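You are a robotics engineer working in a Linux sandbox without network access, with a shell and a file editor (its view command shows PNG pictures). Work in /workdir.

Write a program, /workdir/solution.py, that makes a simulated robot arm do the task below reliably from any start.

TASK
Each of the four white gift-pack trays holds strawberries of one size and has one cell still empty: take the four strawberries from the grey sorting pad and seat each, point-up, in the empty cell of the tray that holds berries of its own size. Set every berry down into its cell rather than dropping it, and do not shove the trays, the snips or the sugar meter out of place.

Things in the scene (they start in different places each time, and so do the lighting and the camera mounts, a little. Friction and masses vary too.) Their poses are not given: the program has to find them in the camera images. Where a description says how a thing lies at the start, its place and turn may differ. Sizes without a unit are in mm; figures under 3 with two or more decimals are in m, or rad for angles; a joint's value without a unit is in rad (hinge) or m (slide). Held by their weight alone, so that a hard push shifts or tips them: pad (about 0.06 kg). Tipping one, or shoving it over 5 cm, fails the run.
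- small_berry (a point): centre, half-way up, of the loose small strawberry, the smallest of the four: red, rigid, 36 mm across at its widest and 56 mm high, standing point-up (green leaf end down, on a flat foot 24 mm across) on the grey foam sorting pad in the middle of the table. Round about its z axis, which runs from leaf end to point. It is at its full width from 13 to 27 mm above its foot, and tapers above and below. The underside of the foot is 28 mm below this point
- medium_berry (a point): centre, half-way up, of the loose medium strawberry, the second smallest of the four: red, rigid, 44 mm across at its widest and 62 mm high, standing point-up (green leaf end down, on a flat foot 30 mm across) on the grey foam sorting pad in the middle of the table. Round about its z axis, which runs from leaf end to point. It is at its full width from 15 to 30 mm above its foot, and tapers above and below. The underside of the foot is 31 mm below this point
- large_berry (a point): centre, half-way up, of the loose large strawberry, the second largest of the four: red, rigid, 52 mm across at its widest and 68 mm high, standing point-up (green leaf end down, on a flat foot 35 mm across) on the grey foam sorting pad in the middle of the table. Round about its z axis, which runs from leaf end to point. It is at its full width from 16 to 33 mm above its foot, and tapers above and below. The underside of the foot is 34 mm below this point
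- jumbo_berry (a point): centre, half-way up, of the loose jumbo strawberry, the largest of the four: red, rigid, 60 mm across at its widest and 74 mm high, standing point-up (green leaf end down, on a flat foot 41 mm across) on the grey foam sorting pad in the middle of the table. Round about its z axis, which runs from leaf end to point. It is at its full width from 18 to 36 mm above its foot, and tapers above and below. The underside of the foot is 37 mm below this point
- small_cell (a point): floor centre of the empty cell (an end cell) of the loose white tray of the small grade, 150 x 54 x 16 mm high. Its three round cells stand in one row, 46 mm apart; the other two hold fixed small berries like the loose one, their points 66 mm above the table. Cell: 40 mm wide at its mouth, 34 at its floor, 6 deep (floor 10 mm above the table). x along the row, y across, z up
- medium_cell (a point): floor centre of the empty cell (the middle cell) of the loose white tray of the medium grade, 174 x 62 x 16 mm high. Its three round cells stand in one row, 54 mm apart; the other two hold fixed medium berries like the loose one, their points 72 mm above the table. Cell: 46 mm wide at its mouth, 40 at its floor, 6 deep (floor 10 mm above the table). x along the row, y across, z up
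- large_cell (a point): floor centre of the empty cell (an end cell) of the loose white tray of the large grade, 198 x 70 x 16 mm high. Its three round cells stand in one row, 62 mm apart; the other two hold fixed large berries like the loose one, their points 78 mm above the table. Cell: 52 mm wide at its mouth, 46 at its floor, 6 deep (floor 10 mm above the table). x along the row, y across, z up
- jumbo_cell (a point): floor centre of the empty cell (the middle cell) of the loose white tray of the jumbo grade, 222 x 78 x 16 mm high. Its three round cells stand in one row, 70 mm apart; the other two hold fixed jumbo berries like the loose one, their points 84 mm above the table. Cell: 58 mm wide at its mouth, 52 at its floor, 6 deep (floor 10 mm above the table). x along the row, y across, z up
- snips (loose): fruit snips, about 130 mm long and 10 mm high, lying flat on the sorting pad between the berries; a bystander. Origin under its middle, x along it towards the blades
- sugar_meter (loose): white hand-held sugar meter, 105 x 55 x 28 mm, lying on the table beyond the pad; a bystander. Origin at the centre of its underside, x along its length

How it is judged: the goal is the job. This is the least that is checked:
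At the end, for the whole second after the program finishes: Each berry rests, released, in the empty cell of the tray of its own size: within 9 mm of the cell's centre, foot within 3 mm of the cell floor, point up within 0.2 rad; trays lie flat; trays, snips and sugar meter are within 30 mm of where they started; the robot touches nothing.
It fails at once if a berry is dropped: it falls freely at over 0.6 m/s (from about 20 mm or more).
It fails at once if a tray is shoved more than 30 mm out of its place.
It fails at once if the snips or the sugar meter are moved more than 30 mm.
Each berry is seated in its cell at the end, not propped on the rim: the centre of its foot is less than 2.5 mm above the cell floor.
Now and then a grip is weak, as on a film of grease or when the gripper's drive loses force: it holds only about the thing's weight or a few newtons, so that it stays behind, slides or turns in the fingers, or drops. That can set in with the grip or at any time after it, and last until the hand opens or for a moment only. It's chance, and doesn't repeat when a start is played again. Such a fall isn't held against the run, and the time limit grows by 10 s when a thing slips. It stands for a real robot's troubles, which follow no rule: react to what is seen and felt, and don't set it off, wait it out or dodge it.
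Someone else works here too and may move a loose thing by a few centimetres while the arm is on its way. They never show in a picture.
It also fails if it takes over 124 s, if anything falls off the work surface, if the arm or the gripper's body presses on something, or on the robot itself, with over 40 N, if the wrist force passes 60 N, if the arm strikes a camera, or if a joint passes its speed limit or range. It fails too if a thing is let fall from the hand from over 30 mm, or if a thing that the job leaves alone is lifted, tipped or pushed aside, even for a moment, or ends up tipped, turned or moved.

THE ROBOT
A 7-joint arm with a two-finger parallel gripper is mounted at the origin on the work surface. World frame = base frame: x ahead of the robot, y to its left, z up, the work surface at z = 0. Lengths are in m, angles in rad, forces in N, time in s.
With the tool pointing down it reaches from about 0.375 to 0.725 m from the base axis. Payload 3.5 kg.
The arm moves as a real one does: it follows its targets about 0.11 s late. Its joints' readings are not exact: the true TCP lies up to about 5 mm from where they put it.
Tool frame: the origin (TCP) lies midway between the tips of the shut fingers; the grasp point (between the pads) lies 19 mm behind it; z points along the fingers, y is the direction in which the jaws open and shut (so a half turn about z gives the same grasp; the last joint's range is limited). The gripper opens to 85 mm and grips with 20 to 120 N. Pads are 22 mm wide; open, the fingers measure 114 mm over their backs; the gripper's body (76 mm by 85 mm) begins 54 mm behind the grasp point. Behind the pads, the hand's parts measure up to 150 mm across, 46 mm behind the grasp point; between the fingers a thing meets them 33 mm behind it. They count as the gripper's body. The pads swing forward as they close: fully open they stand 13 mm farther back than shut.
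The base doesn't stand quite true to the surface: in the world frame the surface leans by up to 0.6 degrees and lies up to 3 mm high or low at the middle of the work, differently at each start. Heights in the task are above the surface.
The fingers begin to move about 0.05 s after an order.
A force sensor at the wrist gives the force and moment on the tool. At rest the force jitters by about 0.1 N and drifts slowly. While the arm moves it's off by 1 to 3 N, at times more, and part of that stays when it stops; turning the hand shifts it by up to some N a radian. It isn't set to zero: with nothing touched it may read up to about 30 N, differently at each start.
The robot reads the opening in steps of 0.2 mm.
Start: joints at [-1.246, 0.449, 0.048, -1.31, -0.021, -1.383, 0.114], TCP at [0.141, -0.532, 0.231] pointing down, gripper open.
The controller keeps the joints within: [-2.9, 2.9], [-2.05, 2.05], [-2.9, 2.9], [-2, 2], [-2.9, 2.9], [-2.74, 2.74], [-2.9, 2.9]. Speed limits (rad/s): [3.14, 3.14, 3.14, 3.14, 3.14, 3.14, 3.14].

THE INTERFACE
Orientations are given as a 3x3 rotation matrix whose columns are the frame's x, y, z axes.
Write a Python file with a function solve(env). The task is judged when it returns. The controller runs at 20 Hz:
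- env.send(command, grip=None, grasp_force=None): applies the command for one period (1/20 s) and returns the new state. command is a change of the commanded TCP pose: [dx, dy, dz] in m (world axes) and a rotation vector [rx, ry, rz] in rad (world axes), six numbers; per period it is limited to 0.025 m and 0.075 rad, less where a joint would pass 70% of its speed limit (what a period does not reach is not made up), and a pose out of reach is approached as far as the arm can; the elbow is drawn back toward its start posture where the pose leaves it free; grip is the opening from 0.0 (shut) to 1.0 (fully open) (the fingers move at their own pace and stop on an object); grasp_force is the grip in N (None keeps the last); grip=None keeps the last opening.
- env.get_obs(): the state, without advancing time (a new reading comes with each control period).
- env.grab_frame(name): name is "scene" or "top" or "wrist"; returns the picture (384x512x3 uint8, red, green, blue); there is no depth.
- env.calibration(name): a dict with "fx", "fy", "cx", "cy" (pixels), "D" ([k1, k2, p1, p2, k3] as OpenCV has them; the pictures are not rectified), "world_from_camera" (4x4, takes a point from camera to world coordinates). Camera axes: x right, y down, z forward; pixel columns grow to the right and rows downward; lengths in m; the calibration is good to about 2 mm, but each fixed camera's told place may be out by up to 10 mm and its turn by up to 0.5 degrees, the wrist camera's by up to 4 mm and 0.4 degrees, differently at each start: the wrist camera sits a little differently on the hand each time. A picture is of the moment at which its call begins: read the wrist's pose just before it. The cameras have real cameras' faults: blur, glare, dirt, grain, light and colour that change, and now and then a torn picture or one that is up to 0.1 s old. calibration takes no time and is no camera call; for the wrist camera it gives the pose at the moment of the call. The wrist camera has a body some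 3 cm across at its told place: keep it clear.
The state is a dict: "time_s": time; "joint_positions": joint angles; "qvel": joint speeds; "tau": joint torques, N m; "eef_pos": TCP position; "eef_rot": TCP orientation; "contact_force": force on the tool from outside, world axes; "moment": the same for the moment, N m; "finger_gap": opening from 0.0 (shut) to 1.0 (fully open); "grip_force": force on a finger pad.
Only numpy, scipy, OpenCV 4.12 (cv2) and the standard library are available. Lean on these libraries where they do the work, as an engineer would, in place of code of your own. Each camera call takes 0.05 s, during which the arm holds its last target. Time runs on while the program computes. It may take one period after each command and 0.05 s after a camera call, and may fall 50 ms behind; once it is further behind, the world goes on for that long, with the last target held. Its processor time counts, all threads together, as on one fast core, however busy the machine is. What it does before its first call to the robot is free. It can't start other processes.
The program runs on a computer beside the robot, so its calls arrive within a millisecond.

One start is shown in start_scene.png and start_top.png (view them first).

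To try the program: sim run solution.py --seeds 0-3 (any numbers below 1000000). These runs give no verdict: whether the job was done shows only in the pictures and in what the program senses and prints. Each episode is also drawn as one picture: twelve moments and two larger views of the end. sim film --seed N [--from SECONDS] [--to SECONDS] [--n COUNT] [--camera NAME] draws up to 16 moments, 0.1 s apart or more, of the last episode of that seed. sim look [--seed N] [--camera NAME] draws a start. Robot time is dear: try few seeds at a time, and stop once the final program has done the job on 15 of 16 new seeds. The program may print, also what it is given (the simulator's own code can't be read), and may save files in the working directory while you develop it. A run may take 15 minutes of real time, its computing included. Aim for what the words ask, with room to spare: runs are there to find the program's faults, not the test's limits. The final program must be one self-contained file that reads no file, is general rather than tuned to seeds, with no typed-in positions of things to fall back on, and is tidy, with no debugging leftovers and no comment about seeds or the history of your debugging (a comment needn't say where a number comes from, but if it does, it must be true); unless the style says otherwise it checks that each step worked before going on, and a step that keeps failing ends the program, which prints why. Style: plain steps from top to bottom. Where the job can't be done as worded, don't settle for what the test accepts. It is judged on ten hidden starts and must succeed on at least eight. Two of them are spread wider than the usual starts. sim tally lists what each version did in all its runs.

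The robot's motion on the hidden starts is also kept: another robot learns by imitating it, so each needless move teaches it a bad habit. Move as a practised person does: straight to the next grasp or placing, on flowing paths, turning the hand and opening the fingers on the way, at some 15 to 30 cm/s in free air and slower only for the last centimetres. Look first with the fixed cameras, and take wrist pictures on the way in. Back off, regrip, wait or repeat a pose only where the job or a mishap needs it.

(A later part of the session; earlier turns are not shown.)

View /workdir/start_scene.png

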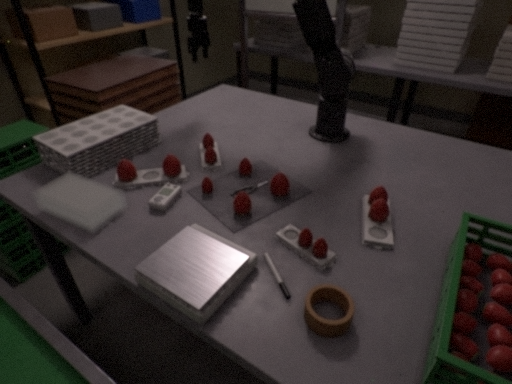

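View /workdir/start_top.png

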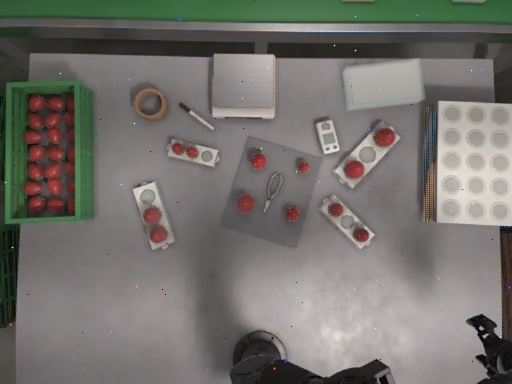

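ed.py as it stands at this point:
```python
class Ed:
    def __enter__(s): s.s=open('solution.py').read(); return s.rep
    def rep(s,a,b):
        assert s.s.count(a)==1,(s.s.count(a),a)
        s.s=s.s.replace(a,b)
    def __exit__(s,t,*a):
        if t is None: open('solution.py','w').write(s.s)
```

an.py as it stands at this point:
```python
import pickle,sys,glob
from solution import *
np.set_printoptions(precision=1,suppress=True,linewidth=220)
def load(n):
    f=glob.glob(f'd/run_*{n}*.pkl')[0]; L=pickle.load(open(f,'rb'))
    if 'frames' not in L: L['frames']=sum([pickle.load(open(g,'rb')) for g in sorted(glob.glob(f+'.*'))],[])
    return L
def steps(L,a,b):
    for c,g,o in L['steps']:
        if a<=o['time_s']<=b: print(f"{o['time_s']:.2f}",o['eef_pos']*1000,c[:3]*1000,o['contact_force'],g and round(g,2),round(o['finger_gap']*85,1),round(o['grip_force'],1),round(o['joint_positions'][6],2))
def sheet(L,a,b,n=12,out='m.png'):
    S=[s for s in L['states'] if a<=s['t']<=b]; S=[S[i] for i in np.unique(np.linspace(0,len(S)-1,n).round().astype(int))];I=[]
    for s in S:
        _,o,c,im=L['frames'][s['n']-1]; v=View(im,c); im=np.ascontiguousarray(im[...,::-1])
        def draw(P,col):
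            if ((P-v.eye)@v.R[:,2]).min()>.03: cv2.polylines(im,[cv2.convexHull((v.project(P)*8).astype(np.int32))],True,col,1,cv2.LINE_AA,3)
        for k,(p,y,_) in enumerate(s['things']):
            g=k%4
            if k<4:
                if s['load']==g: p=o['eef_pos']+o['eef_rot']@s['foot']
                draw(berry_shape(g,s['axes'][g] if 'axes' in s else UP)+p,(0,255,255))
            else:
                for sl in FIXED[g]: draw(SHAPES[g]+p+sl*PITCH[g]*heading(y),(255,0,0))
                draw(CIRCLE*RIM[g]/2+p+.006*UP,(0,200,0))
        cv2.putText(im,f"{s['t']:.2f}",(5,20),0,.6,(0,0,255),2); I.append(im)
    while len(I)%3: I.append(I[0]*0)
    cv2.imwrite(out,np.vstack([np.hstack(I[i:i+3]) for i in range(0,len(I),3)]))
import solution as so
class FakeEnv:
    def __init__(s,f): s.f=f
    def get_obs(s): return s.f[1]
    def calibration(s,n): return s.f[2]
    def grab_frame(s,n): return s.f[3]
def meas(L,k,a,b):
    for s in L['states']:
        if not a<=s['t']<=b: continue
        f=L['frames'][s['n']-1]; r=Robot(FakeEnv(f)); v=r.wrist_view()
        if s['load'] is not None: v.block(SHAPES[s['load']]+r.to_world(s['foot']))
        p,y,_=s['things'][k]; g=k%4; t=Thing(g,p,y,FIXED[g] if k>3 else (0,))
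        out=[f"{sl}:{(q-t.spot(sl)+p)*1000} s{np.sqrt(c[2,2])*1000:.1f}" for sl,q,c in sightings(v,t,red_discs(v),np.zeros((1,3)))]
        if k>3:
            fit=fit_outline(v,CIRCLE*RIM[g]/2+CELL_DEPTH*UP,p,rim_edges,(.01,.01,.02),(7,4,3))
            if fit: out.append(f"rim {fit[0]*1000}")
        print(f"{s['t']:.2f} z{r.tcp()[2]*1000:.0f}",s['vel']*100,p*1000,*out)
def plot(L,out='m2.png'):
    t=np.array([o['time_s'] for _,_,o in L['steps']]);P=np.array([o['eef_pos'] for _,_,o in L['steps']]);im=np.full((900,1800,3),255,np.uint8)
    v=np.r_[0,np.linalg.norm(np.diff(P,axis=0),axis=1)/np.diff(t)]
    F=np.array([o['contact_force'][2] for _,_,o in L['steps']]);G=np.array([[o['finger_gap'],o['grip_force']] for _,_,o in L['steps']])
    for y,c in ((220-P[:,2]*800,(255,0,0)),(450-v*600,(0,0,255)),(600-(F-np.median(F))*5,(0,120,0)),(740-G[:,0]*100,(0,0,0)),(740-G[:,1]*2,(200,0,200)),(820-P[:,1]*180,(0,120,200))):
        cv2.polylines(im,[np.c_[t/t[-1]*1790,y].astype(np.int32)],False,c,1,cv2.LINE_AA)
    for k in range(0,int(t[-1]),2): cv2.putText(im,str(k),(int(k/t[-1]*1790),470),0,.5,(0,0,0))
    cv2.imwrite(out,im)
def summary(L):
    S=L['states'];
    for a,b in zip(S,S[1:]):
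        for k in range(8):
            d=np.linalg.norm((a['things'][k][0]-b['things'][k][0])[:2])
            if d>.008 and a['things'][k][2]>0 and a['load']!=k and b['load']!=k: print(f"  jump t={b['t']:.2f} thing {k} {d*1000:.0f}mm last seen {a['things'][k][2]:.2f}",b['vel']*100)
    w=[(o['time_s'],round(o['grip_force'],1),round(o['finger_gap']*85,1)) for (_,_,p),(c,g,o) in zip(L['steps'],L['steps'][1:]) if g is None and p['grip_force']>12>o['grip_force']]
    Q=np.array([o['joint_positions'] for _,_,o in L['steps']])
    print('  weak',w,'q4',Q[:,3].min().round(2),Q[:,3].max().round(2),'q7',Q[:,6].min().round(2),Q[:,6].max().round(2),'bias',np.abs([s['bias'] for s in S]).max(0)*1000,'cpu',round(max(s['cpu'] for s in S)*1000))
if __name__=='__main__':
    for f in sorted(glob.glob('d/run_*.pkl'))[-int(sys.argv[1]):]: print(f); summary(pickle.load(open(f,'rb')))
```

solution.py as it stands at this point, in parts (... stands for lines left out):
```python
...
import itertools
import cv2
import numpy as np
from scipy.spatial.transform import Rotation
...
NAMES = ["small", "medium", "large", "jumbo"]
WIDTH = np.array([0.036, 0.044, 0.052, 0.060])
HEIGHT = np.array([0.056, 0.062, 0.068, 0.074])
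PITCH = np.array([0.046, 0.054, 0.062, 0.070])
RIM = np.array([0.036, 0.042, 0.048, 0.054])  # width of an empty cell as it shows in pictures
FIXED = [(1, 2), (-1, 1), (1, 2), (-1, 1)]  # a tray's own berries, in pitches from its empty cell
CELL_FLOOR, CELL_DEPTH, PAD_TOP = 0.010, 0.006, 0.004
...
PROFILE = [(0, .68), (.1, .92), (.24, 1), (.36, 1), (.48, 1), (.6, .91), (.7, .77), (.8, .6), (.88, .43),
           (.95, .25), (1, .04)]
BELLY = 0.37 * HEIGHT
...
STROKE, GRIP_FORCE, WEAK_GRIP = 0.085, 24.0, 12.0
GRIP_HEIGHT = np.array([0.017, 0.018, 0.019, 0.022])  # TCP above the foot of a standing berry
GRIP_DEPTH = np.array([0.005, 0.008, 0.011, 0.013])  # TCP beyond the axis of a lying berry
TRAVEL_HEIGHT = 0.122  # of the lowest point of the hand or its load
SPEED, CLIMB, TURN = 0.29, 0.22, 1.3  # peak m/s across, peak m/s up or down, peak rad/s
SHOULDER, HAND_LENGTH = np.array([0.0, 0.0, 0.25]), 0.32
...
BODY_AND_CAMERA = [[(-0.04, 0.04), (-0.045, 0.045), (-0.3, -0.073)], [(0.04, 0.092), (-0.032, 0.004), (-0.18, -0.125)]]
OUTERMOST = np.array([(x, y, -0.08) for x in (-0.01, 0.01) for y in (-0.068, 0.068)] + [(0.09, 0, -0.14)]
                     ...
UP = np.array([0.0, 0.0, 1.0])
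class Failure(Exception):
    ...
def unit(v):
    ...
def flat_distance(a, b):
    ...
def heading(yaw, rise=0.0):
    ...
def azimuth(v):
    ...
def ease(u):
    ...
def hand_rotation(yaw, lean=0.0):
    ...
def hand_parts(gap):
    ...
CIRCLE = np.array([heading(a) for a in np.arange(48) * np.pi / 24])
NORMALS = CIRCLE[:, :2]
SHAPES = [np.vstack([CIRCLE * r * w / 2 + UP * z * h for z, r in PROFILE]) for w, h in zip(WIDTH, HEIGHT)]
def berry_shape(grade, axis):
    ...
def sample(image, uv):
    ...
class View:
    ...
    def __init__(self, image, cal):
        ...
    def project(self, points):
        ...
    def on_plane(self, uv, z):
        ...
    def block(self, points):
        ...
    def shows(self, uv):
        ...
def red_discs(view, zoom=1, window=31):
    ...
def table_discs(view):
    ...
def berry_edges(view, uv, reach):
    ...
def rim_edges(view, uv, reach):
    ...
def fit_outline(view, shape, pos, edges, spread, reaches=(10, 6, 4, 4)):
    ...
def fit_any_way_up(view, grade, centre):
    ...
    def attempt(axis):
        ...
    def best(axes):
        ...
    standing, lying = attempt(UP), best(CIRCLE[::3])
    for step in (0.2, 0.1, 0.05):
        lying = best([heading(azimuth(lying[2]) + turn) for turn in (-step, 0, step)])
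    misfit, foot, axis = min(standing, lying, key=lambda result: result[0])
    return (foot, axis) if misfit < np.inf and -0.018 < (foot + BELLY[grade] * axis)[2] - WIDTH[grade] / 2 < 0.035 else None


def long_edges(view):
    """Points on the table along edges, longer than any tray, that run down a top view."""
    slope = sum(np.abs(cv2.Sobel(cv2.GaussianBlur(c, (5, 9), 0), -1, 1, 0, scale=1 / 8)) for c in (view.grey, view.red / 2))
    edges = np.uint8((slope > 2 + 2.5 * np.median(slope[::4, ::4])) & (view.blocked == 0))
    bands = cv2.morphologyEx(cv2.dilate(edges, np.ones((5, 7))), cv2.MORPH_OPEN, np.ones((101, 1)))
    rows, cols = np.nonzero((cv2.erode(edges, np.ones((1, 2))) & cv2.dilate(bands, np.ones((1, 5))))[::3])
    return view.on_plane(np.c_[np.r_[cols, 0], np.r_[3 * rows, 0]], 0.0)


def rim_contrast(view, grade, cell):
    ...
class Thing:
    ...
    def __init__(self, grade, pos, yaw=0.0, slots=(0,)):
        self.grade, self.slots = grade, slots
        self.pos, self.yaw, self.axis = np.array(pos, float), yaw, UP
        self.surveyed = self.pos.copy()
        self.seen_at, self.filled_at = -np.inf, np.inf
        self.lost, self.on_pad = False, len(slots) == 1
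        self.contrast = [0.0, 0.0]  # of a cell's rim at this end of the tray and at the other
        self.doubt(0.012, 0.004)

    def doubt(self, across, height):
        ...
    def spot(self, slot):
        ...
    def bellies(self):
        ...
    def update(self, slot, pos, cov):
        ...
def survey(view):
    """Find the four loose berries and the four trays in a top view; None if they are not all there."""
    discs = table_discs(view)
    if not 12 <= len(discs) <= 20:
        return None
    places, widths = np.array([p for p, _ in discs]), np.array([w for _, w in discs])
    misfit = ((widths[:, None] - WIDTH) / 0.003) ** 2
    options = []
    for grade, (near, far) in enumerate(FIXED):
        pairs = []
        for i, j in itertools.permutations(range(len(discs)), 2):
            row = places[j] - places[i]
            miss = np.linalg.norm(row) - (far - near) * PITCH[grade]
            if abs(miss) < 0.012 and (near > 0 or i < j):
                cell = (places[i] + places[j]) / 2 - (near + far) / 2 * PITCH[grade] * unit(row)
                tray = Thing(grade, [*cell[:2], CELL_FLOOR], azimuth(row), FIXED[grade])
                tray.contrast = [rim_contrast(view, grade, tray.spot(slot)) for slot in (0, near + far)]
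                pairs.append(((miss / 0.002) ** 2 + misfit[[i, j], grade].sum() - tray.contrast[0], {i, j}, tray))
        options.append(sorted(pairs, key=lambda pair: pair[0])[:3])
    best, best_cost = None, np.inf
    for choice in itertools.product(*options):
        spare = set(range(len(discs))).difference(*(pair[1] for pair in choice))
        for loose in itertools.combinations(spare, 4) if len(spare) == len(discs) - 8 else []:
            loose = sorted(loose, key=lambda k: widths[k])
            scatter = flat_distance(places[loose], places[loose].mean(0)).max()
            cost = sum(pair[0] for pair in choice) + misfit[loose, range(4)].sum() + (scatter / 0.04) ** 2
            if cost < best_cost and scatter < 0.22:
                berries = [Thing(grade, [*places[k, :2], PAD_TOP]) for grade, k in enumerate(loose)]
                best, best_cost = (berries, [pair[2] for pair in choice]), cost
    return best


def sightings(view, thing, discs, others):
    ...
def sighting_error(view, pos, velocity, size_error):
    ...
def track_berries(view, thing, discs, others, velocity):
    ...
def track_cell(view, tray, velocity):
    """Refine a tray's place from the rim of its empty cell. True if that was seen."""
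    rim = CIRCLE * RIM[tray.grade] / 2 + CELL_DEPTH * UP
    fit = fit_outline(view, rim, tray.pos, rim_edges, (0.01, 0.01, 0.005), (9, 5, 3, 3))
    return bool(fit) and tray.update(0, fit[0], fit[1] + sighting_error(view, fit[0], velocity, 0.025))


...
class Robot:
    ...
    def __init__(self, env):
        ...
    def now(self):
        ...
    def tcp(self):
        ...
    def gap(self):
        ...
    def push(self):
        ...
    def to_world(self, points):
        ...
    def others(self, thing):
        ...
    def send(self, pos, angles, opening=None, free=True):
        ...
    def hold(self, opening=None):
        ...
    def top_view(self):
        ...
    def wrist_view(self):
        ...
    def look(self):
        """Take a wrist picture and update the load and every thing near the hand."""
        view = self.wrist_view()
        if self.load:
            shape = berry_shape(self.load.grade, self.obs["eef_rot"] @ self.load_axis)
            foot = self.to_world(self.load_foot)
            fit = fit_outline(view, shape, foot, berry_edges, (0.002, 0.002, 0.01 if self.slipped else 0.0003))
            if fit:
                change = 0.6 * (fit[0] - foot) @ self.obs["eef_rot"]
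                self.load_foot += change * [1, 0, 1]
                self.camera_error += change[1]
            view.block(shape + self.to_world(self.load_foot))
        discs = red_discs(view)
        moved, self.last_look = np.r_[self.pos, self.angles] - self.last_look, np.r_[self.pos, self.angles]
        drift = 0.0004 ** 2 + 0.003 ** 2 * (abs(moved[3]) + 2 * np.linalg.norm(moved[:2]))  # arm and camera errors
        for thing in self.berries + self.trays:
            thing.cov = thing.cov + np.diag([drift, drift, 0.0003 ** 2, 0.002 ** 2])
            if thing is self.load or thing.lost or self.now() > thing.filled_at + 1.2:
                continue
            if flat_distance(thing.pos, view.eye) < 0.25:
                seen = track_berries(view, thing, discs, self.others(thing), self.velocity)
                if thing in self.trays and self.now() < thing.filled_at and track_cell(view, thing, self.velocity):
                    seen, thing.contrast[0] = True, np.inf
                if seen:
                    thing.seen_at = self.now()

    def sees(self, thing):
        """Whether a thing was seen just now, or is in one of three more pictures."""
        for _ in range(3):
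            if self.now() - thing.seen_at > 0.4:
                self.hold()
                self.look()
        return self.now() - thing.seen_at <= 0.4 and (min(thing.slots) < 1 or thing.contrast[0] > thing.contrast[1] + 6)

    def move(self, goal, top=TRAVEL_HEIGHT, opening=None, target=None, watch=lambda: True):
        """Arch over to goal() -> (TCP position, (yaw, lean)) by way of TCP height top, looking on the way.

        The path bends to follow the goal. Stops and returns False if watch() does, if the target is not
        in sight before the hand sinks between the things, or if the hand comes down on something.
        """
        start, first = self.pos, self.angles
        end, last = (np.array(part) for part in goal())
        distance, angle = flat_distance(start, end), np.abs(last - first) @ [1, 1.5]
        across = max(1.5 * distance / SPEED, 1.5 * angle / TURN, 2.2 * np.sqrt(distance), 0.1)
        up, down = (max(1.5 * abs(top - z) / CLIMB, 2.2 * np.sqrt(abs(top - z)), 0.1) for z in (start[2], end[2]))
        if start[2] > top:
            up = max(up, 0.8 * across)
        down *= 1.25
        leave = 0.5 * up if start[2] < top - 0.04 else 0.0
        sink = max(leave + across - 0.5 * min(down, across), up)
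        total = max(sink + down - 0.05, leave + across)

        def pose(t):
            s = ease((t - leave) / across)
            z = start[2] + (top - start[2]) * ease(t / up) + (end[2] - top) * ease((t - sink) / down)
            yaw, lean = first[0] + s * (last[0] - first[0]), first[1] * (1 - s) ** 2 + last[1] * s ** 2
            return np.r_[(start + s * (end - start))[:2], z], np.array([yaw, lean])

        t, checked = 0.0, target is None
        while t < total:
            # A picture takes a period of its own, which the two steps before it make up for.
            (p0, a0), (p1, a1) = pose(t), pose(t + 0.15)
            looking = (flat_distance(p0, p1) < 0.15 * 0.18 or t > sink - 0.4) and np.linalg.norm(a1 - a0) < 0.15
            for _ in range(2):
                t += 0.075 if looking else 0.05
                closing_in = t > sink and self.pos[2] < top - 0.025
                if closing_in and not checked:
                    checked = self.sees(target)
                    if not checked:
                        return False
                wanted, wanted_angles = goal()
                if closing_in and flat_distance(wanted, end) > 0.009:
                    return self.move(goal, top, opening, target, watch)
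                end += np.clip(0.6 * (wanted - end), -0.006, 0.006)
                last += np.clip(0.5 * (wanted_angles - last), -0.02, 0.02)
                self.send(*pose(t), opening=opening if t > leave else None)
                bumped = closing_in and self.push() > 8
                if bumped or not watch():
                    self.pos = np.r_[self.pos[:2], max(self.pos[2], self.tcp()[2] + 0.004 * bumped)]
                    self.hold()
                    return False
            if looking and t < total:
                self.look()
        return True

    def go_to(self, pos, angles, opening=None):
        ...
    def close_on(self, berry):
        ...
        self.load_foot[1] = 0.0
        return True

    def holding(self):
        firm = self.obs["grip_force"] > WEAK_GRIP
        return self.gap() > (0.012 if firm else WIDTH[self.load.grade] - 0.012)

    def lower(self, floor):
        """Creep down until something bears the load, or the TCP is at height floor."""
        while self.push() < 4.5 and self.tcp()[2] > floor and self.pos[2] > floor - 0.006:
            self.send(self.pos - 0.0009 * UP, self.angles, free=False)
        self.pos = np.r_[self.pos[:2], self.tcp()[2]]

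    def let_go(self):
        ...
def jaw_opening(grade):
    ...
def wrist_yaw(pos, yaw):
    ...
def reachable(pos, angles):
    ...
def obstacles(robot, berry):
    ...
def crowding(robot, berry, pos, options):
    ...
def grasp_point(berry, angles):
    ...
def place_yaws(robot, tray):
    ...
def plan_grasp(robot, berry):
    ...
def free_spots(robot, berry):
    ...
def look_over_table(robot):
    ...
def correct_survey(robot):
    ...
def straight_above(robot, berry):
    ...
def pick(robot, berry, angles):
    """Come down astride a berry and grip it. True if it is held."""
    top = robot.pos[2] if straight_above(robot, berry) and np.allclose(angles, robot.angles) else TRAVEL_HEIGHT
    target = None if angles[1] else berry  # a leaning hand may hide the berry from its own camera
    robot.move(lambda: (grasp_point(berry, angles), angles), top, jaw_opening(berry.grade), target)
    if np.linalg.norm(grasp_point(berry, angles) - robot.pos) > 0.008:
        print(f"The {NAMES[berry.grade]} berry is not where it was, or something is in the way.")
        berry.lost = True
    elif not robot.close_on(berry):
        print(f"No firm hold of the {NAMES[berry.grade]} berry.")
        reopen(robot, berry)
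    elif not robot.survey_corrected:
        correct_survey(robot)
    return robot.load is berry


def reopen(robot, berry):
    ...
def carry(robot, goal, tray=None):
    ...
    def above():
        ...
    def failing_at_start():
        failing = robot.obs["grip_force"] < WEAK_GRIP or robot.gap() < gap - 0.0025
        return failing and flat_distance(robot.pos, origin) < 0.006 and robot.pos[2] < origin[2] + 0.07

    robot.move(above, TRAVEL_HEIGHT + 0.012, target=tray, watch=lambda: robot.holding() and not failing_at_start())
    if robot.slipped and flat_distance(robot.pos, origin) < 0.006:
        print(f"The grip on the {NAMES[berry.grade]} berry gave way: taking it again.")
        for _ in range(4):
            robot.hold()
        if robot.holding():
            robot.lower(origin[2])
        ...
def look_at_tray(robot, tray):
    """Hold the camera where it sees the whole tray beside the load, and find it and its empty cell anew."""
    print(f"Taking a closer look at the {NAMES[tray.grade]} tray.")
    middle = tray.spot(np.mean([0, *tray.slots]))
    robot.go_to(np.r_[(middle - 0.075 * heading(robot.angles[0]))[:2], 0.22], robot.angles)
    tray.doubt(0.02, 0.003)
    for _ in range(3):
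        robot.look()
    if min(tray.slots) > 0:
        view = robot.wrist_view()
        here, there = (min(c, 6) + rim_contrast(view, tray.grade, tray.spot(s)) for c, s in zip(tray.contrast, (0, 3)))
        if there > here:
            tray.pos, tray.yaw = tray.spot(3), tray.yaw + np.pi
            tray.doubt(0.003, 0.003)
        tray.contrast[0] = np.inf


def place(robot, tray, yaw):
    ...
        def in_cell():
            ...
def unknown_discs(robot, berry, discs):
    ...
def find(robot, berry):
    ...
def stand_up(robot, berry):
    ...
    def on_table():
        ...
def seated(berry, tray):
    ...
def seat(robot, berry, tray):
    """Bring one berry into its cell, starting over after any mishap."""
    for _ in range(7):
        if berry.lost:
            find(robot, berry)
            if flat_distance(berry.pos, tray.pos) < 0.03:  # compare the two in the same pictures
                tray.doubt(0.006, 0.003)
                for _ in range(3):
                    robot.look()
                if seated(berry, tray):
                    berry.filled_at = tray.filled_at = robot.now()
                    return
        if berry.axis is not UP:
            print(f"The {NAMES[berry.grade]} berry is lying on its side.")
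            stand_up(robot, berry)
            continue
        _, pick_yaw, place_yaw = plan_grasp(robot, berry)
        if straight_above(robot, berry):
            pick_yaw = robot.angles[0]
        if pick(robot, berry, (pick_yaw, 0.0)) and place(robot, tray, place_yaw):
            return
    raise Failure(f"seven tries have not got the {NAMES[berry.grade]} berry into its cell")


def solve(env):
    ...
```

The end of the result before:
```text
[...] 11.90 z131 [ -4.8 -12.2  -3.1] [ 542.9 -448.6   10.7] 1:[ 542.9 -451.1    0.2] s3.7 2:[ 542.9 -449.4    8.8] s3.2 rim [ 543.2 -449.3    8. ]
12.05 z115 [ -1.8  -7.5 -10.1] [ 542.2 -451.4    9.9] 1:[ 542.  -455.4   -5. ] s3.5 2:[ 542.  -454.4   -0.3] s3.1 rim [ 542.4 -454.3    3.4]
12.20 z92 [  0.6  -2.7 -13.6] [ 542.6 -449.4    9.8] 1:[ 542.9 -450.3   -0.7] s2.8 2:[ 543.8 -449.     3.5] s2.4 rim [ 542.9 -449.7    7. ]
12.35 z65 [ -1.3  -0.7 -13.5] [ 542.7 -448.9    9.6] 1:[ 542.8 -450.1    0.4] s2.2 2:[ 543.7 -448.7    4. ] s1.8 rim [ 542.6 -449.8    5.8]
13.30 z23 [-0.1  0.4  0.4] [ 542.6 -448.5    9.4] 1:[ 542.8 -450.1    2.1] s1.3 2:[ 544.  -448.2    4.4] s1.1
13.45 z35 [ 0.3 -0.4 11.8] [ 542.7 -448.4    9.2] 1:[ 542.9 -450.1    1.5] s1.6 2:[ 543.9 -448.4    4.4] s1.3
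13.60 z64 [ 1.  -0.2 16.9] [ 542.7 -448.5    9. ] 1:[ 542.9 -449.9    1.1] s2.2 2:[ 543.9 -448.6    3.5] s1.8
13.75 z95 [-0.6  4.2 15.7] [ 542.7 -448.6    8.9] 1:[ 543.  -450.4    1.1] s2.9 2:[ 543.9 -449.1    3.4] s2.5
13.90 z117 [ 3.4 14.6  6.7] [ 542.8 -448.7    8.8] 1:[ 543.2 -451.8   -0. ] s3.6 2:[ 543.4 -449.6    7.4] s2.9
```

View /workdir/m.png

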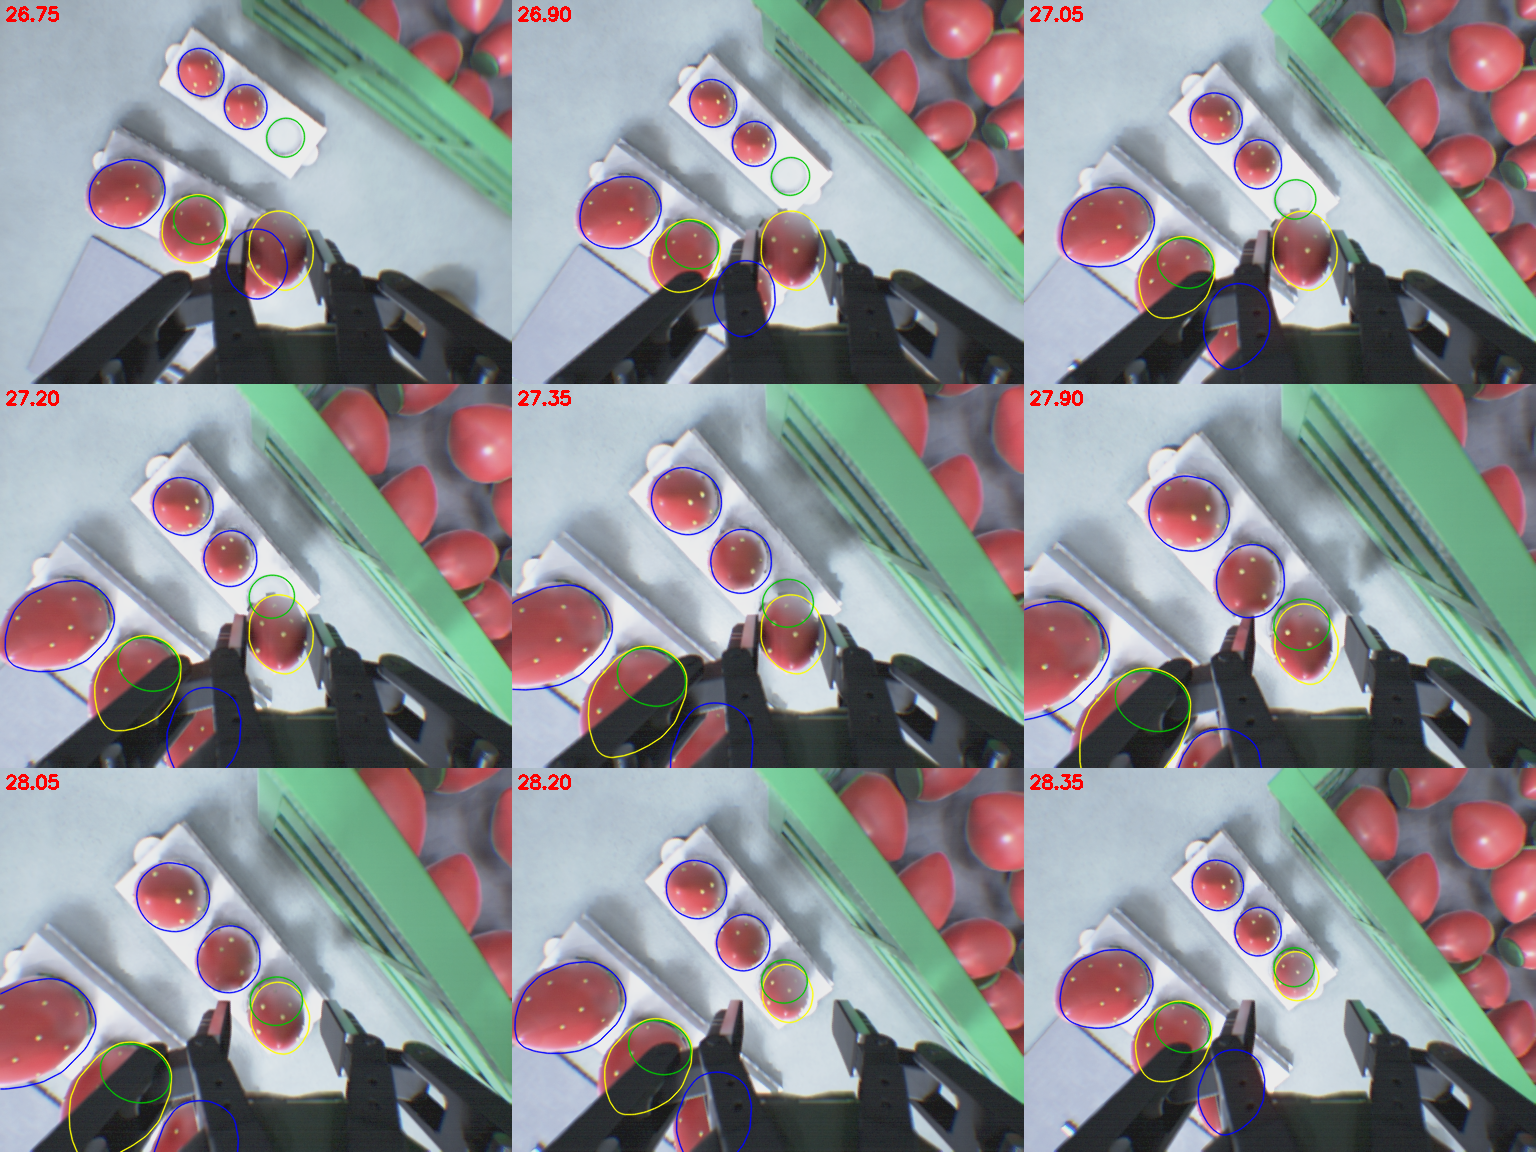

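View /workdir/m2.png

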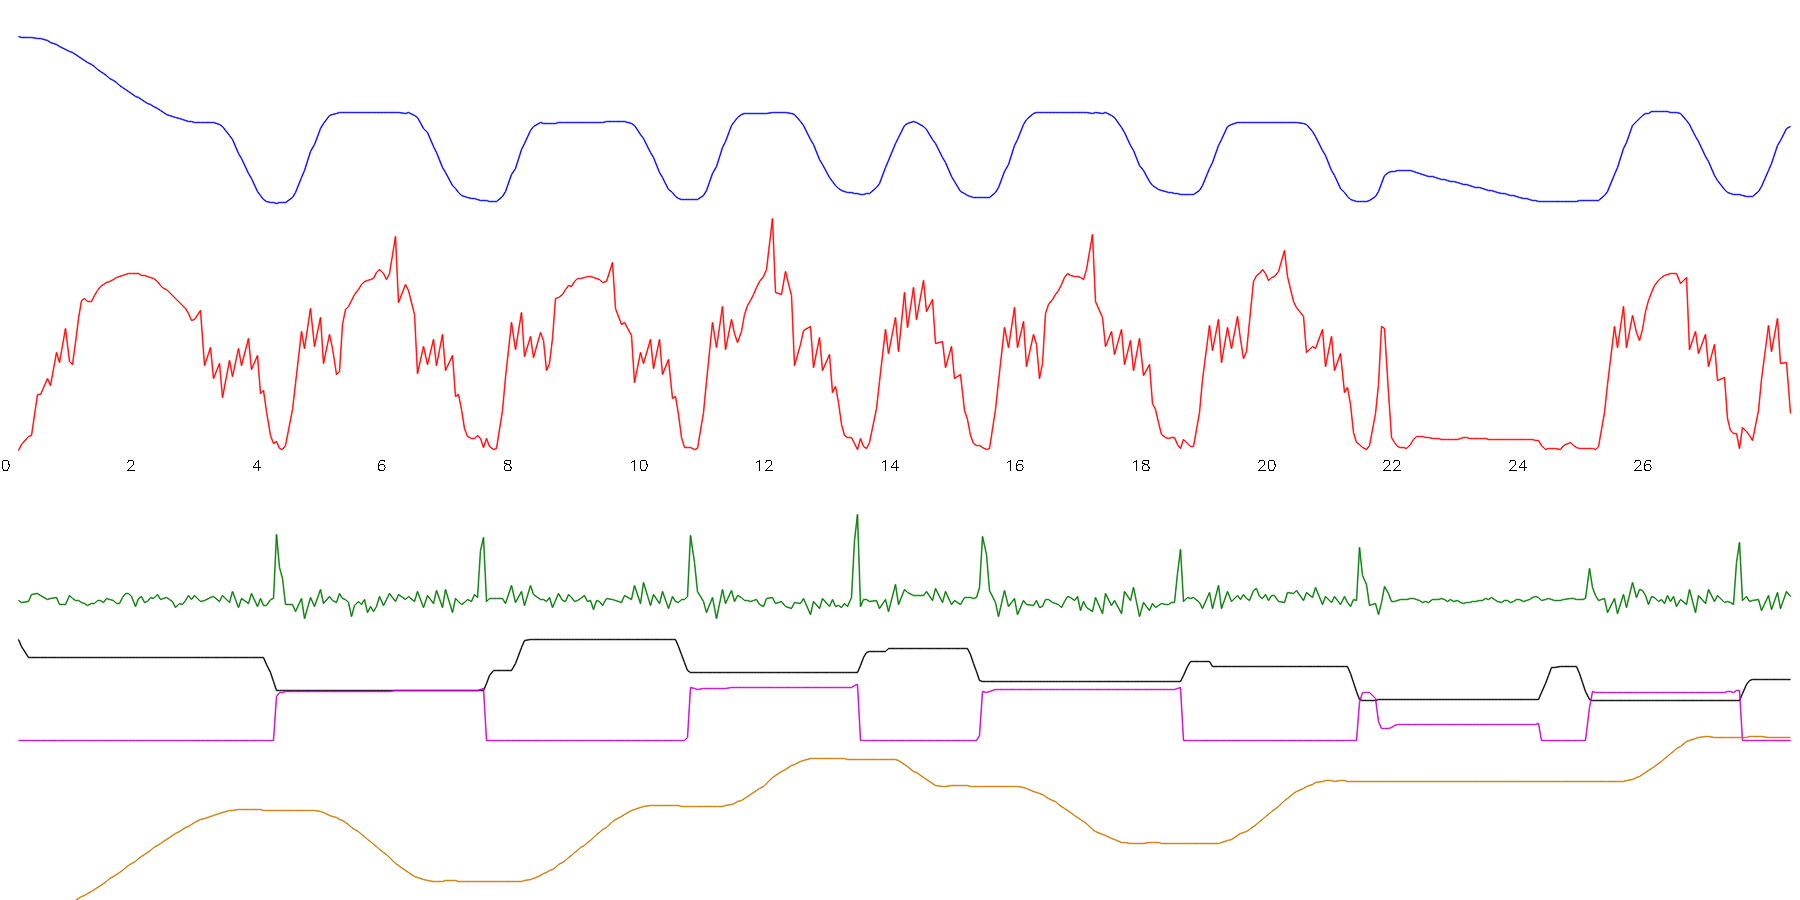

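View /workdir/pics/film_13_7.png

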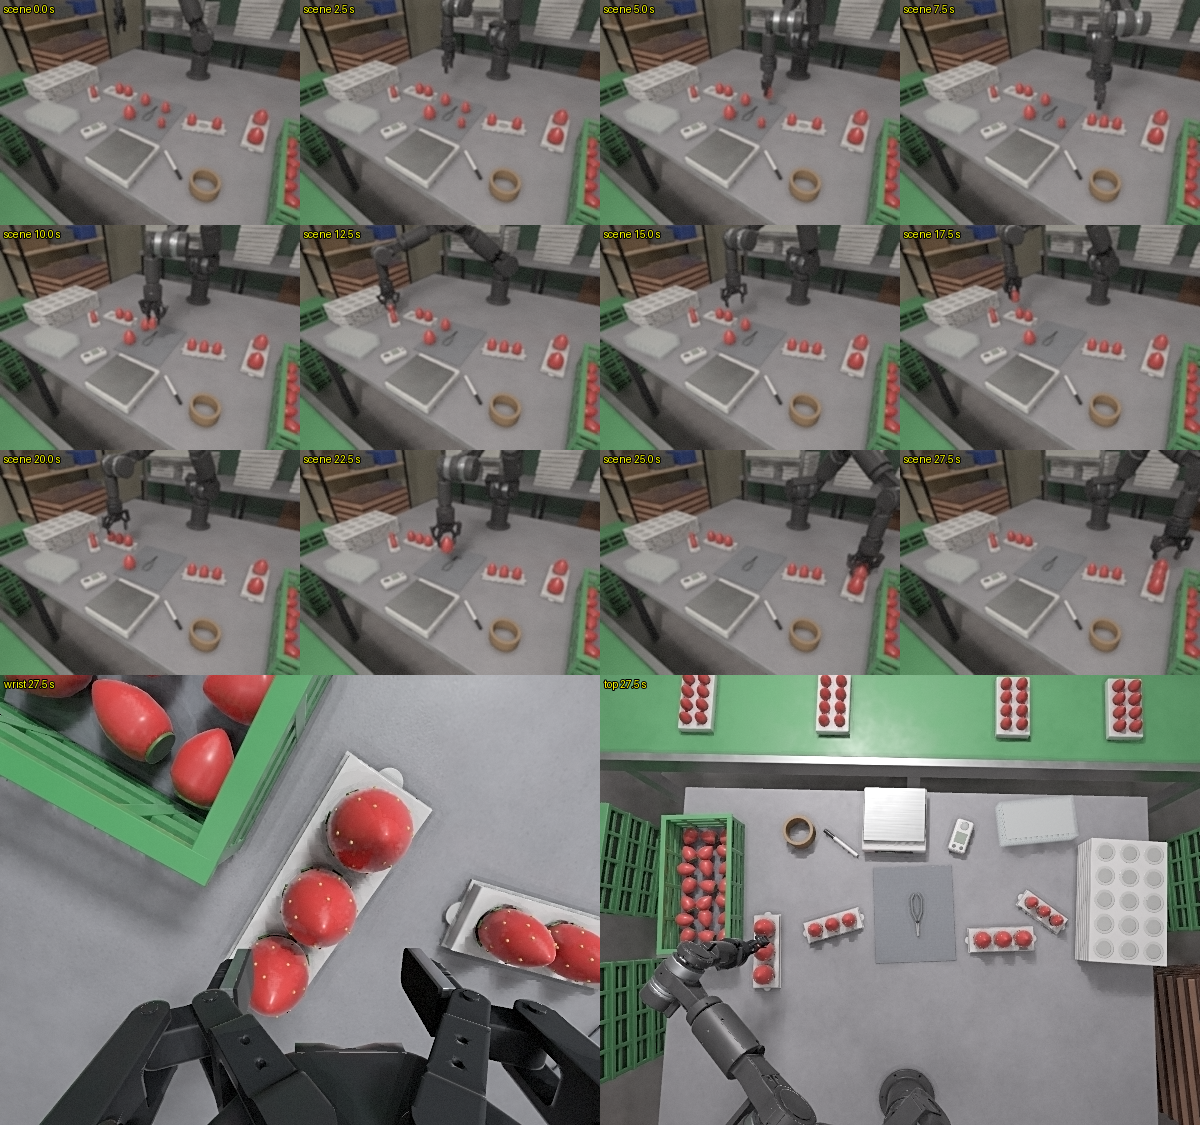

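```bash
cd /workdir; python3 - <<'E'
from ed import Ed
with Ed() as rep:
    rep("t, checked = 0.0, target is None","t, looked, checked = 0.0, False, target is None")
    rep("which the two steps before it make up for.","which the steps before and after it make up for.")
    rep("""            for _ in range(2):
                t += 0.075 if looking else 0.05
""","""            for beside_picture in (looked, looking):
                t += 0.075 if beside_picture else 0.05
""")
    rep("""            if looking and t < total:
                self.look()
""","""            looked = looking and t < total
            if looked:
                self.look()
""")
    rep("        self.contrast = [0.0, 0.0]  # of a cell's rim at this end of the tray and at the other\n","        self.end_known = True  # false while it is unclear at which end of a tray the empty cell is\n")
    rep("""                tray.contrast = [rim_contrast(view, grade, tray.spot(slot)) for slot in (0, near + far)]
""","""                here, there = (rim_contrast(view, grade, tray.spot(slot)) for slot in (0, near + far))
                tray.end_known = near < 0 or here > there + 6
""")
    rep("- tray.contrast[0], {i, j}","- here, {i, j}")
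    rep('''    rim = CIRCLE * RIM[tray.grade] / 2 + CELL_DEPTH * UP
    fit = fit_outline(view, rim, tray.pos, rim_edges, (0.01, 0.01, 0.005), (9, 5, 3, 3))
''','''    fit = fit_cell(view, tray.grade, tray.pos)
''')
    rep('''def long_edges(''','''def fit_cell(view, grade, cell):
    """fit_outline for the rim of an empty cell, which must be darker inside than out."""
    rim = CIRCLE * RIM[grade] / 2 + CELL_DEPTH * UP
    fit = fit_outline(view, rim, cell, rim_edges, (0.01, 0.01, 0.005), (9, 5, 3, 3))
    if fit:
        inner, outer = (view.project(fit[0] + rim + d * CIRCLE) for d in (-0.0015, 0.004))
        step = (sample(view.grey, outer[None]) - sample(view.grey, inner[None]))[0]
        if np.mean(step[view.shows(view.project(fit[0] + rim))] > 3) > 0.7:
            return fit
    return None


def long_edges(''')
    rep("seen, thing.contrast[0] = True, np.inf","seen = thing.end_known = True")
    rep("<= 0.4 and (min(thing.slots) < 1 or thing.contrast[0] > thing.contrast[1] + 6)","<= 0.4 and thing.end_known")
    rep("""    if min(tray.slots) > 0:
        view = robot.wrist_view()
        here, there = (min(c, 6) + rim_contrast(view, tray.grade, tray.spot(s)) for c, s in zip(tray.contrast, (0, 3)))
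        if there > here:
""","""    if not tray.end_known:
        view = robot.wrist_view()
        here, there = (rim_contrast(view, tray.grade, cell) + 20 * bool(fit_cell(view, tray.grade, cell))
                       for cell in (tray.spot(0), tray.spot(3)))
        if there > here + 2:
""")
    rep("        tray.contrast[0] = np.inf\n","        tray.end_known = True\n")
    rep("""    robot.move(lambda: (grasp_point(berry, angles), angles), top, jaw_opening(berry.grade), target)
    if np""","""    planned, = crowding(robot, berry, grasp_point(berry, angles), [angles])

    def still_room():
        return crowding(robot, berry, grasp_point(berry, angles), [angles])[0] < planned + 6

    robot.move(lambda: (grasp_point(berry, angles), angles), top, jaw_opening(berry.grade), target, still_room)
    if not still_room():
        print(f"Things have moved around the {NAMES[berry.grade]} berry: choosing another grasp.")
    elif np""")
    rep("""        if straight_above(robot, berry):
            pick_yaw = robot.angles[0]
""","""        if straight_above(robot, berry) and robot.pos[2] < HEIGHT[berry.grade] + 0.015:
            pick_yaw = robot.angles[0]
""")
    rep("def lower(self, floor):","def lower(self, floor, step=0.0009):")
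    rep("self.pos - 0.0009 * UP","self.pos - step * UP")
    rep("robot.lower(origin[2])","robot.lower(origin[2], 0.0015)")
s=open('an.py').read()
s=s.replace("    w=[(o['time_s']","""    first=[next((s['things'][k][0]-S[0]['things'][k][0] for s in S if s['things'][k][2]>0),np.zeros(3)) for k in range(8)]
    first=np.array(first)[:,:2];print('  first sight off median',np.linalg.norm(first-np.median(first,0),axis=1)*1000)
    w=[(o['time_s']""");open('an.py','w').write(s)
E
cat > drop.py <<'E'

# ---- development only: let the load go at a chosen share of a carry
_carry = carry
_c = [0]
def carry(robot, goal, tray=None):
    _c[0] += 1
    if _c[0] in DROP:
        share, start, send, left = DROP[_c[0]], robot.pos, robot.env.send, [3]
        def send2(c, grip=None, grasp_force=None):
            if left[0] >= 0 and (flat_distance(robot.pos, start) > share*flat_distance(goal()[0], start) if share < 1 else flat_distance(robot.pos, goal()[0]) < .01 and robot.pos[2] < share/1000):
                grip = (WIDTH[robot.berries.index(b)]+.002)/STROKE if left[0] else 0.0; left[0] -= 1
                if left[0] == 2: print('DROP', NAMES[b.grade], robot.now(), robot.tcp()*1000)
            return send(c, grip=grip, grasp_force=grasp_force)
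        b = robot.load; robot.env.send = send2
        r = _carry(robot, goal, tray); robot.env.send = send
        return r
    return _carry(robot, goal, tray)
_find = find
def find(robot, berry):
    _find(robot, berry); print('found', robot.now(), berry.pos*1000, berry.axis*10)
E
cat > godrop.sh <<'E'
(cat solution.py rec.py drop.py; echo "DROP=$2") > devdrop.py; sim run devdrop.py --seeds $1
E
sh godrop.sh 5 "{1:.5}"
```

```text
seed 5: ran (40.86 s, 0.26 s of it while the program computed)
  peaks (forces smoothed over 0.04 s; joint_speed as a share of its limit): {'wrist_N': 13.76, 'joint_speed': 0.46}
  printed:
    d/run_218073321.pkl
    DROP large 5.6 [476.5 142.  134.2]
    The large berry slipped out of the hand.
    found 8.4 [531.9 194.1  26.8] [ 1.4 -9.9  0. ]
    The large berry is lying on its side.
    found 17.9 [349.9 396.7  -0.8] [ 0.  0. 10.]
    set down large [ 0.6  0.8 -0.6] [-0.6  0.  18.6] -1.9084509334368565 11.415105107248012 5.8 2.4 3.14
    set down medium [ 0.1 -0.1 -0.6] [-0.1  0.  17.2] 0.8681514534057887 5.054305169834144 9.4 2.4 0.0
    set down jumbo [ 0.1 -0.7 -0.4] [ 0.4  0.  21.7] 1.5907739884672367 6.194354926363088 5.4 2.0 0.0
    set down small [0.4 1.  1.8] [-2.5  0.  16.7] -0.27440501451047433 5.988898539318322 8.7 2.9 3.14
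    [array([1.3, 1.3, 0.1]), array([ 0.1, -0.5, -2.3]), array([ 0.3,  1. , -2.6]), array([ 0.8, -0.3, -2.8])]
    All four berries are seated.
seed 5 drawn, picture: /workdir/pics/film_15_5.png
1 run
```

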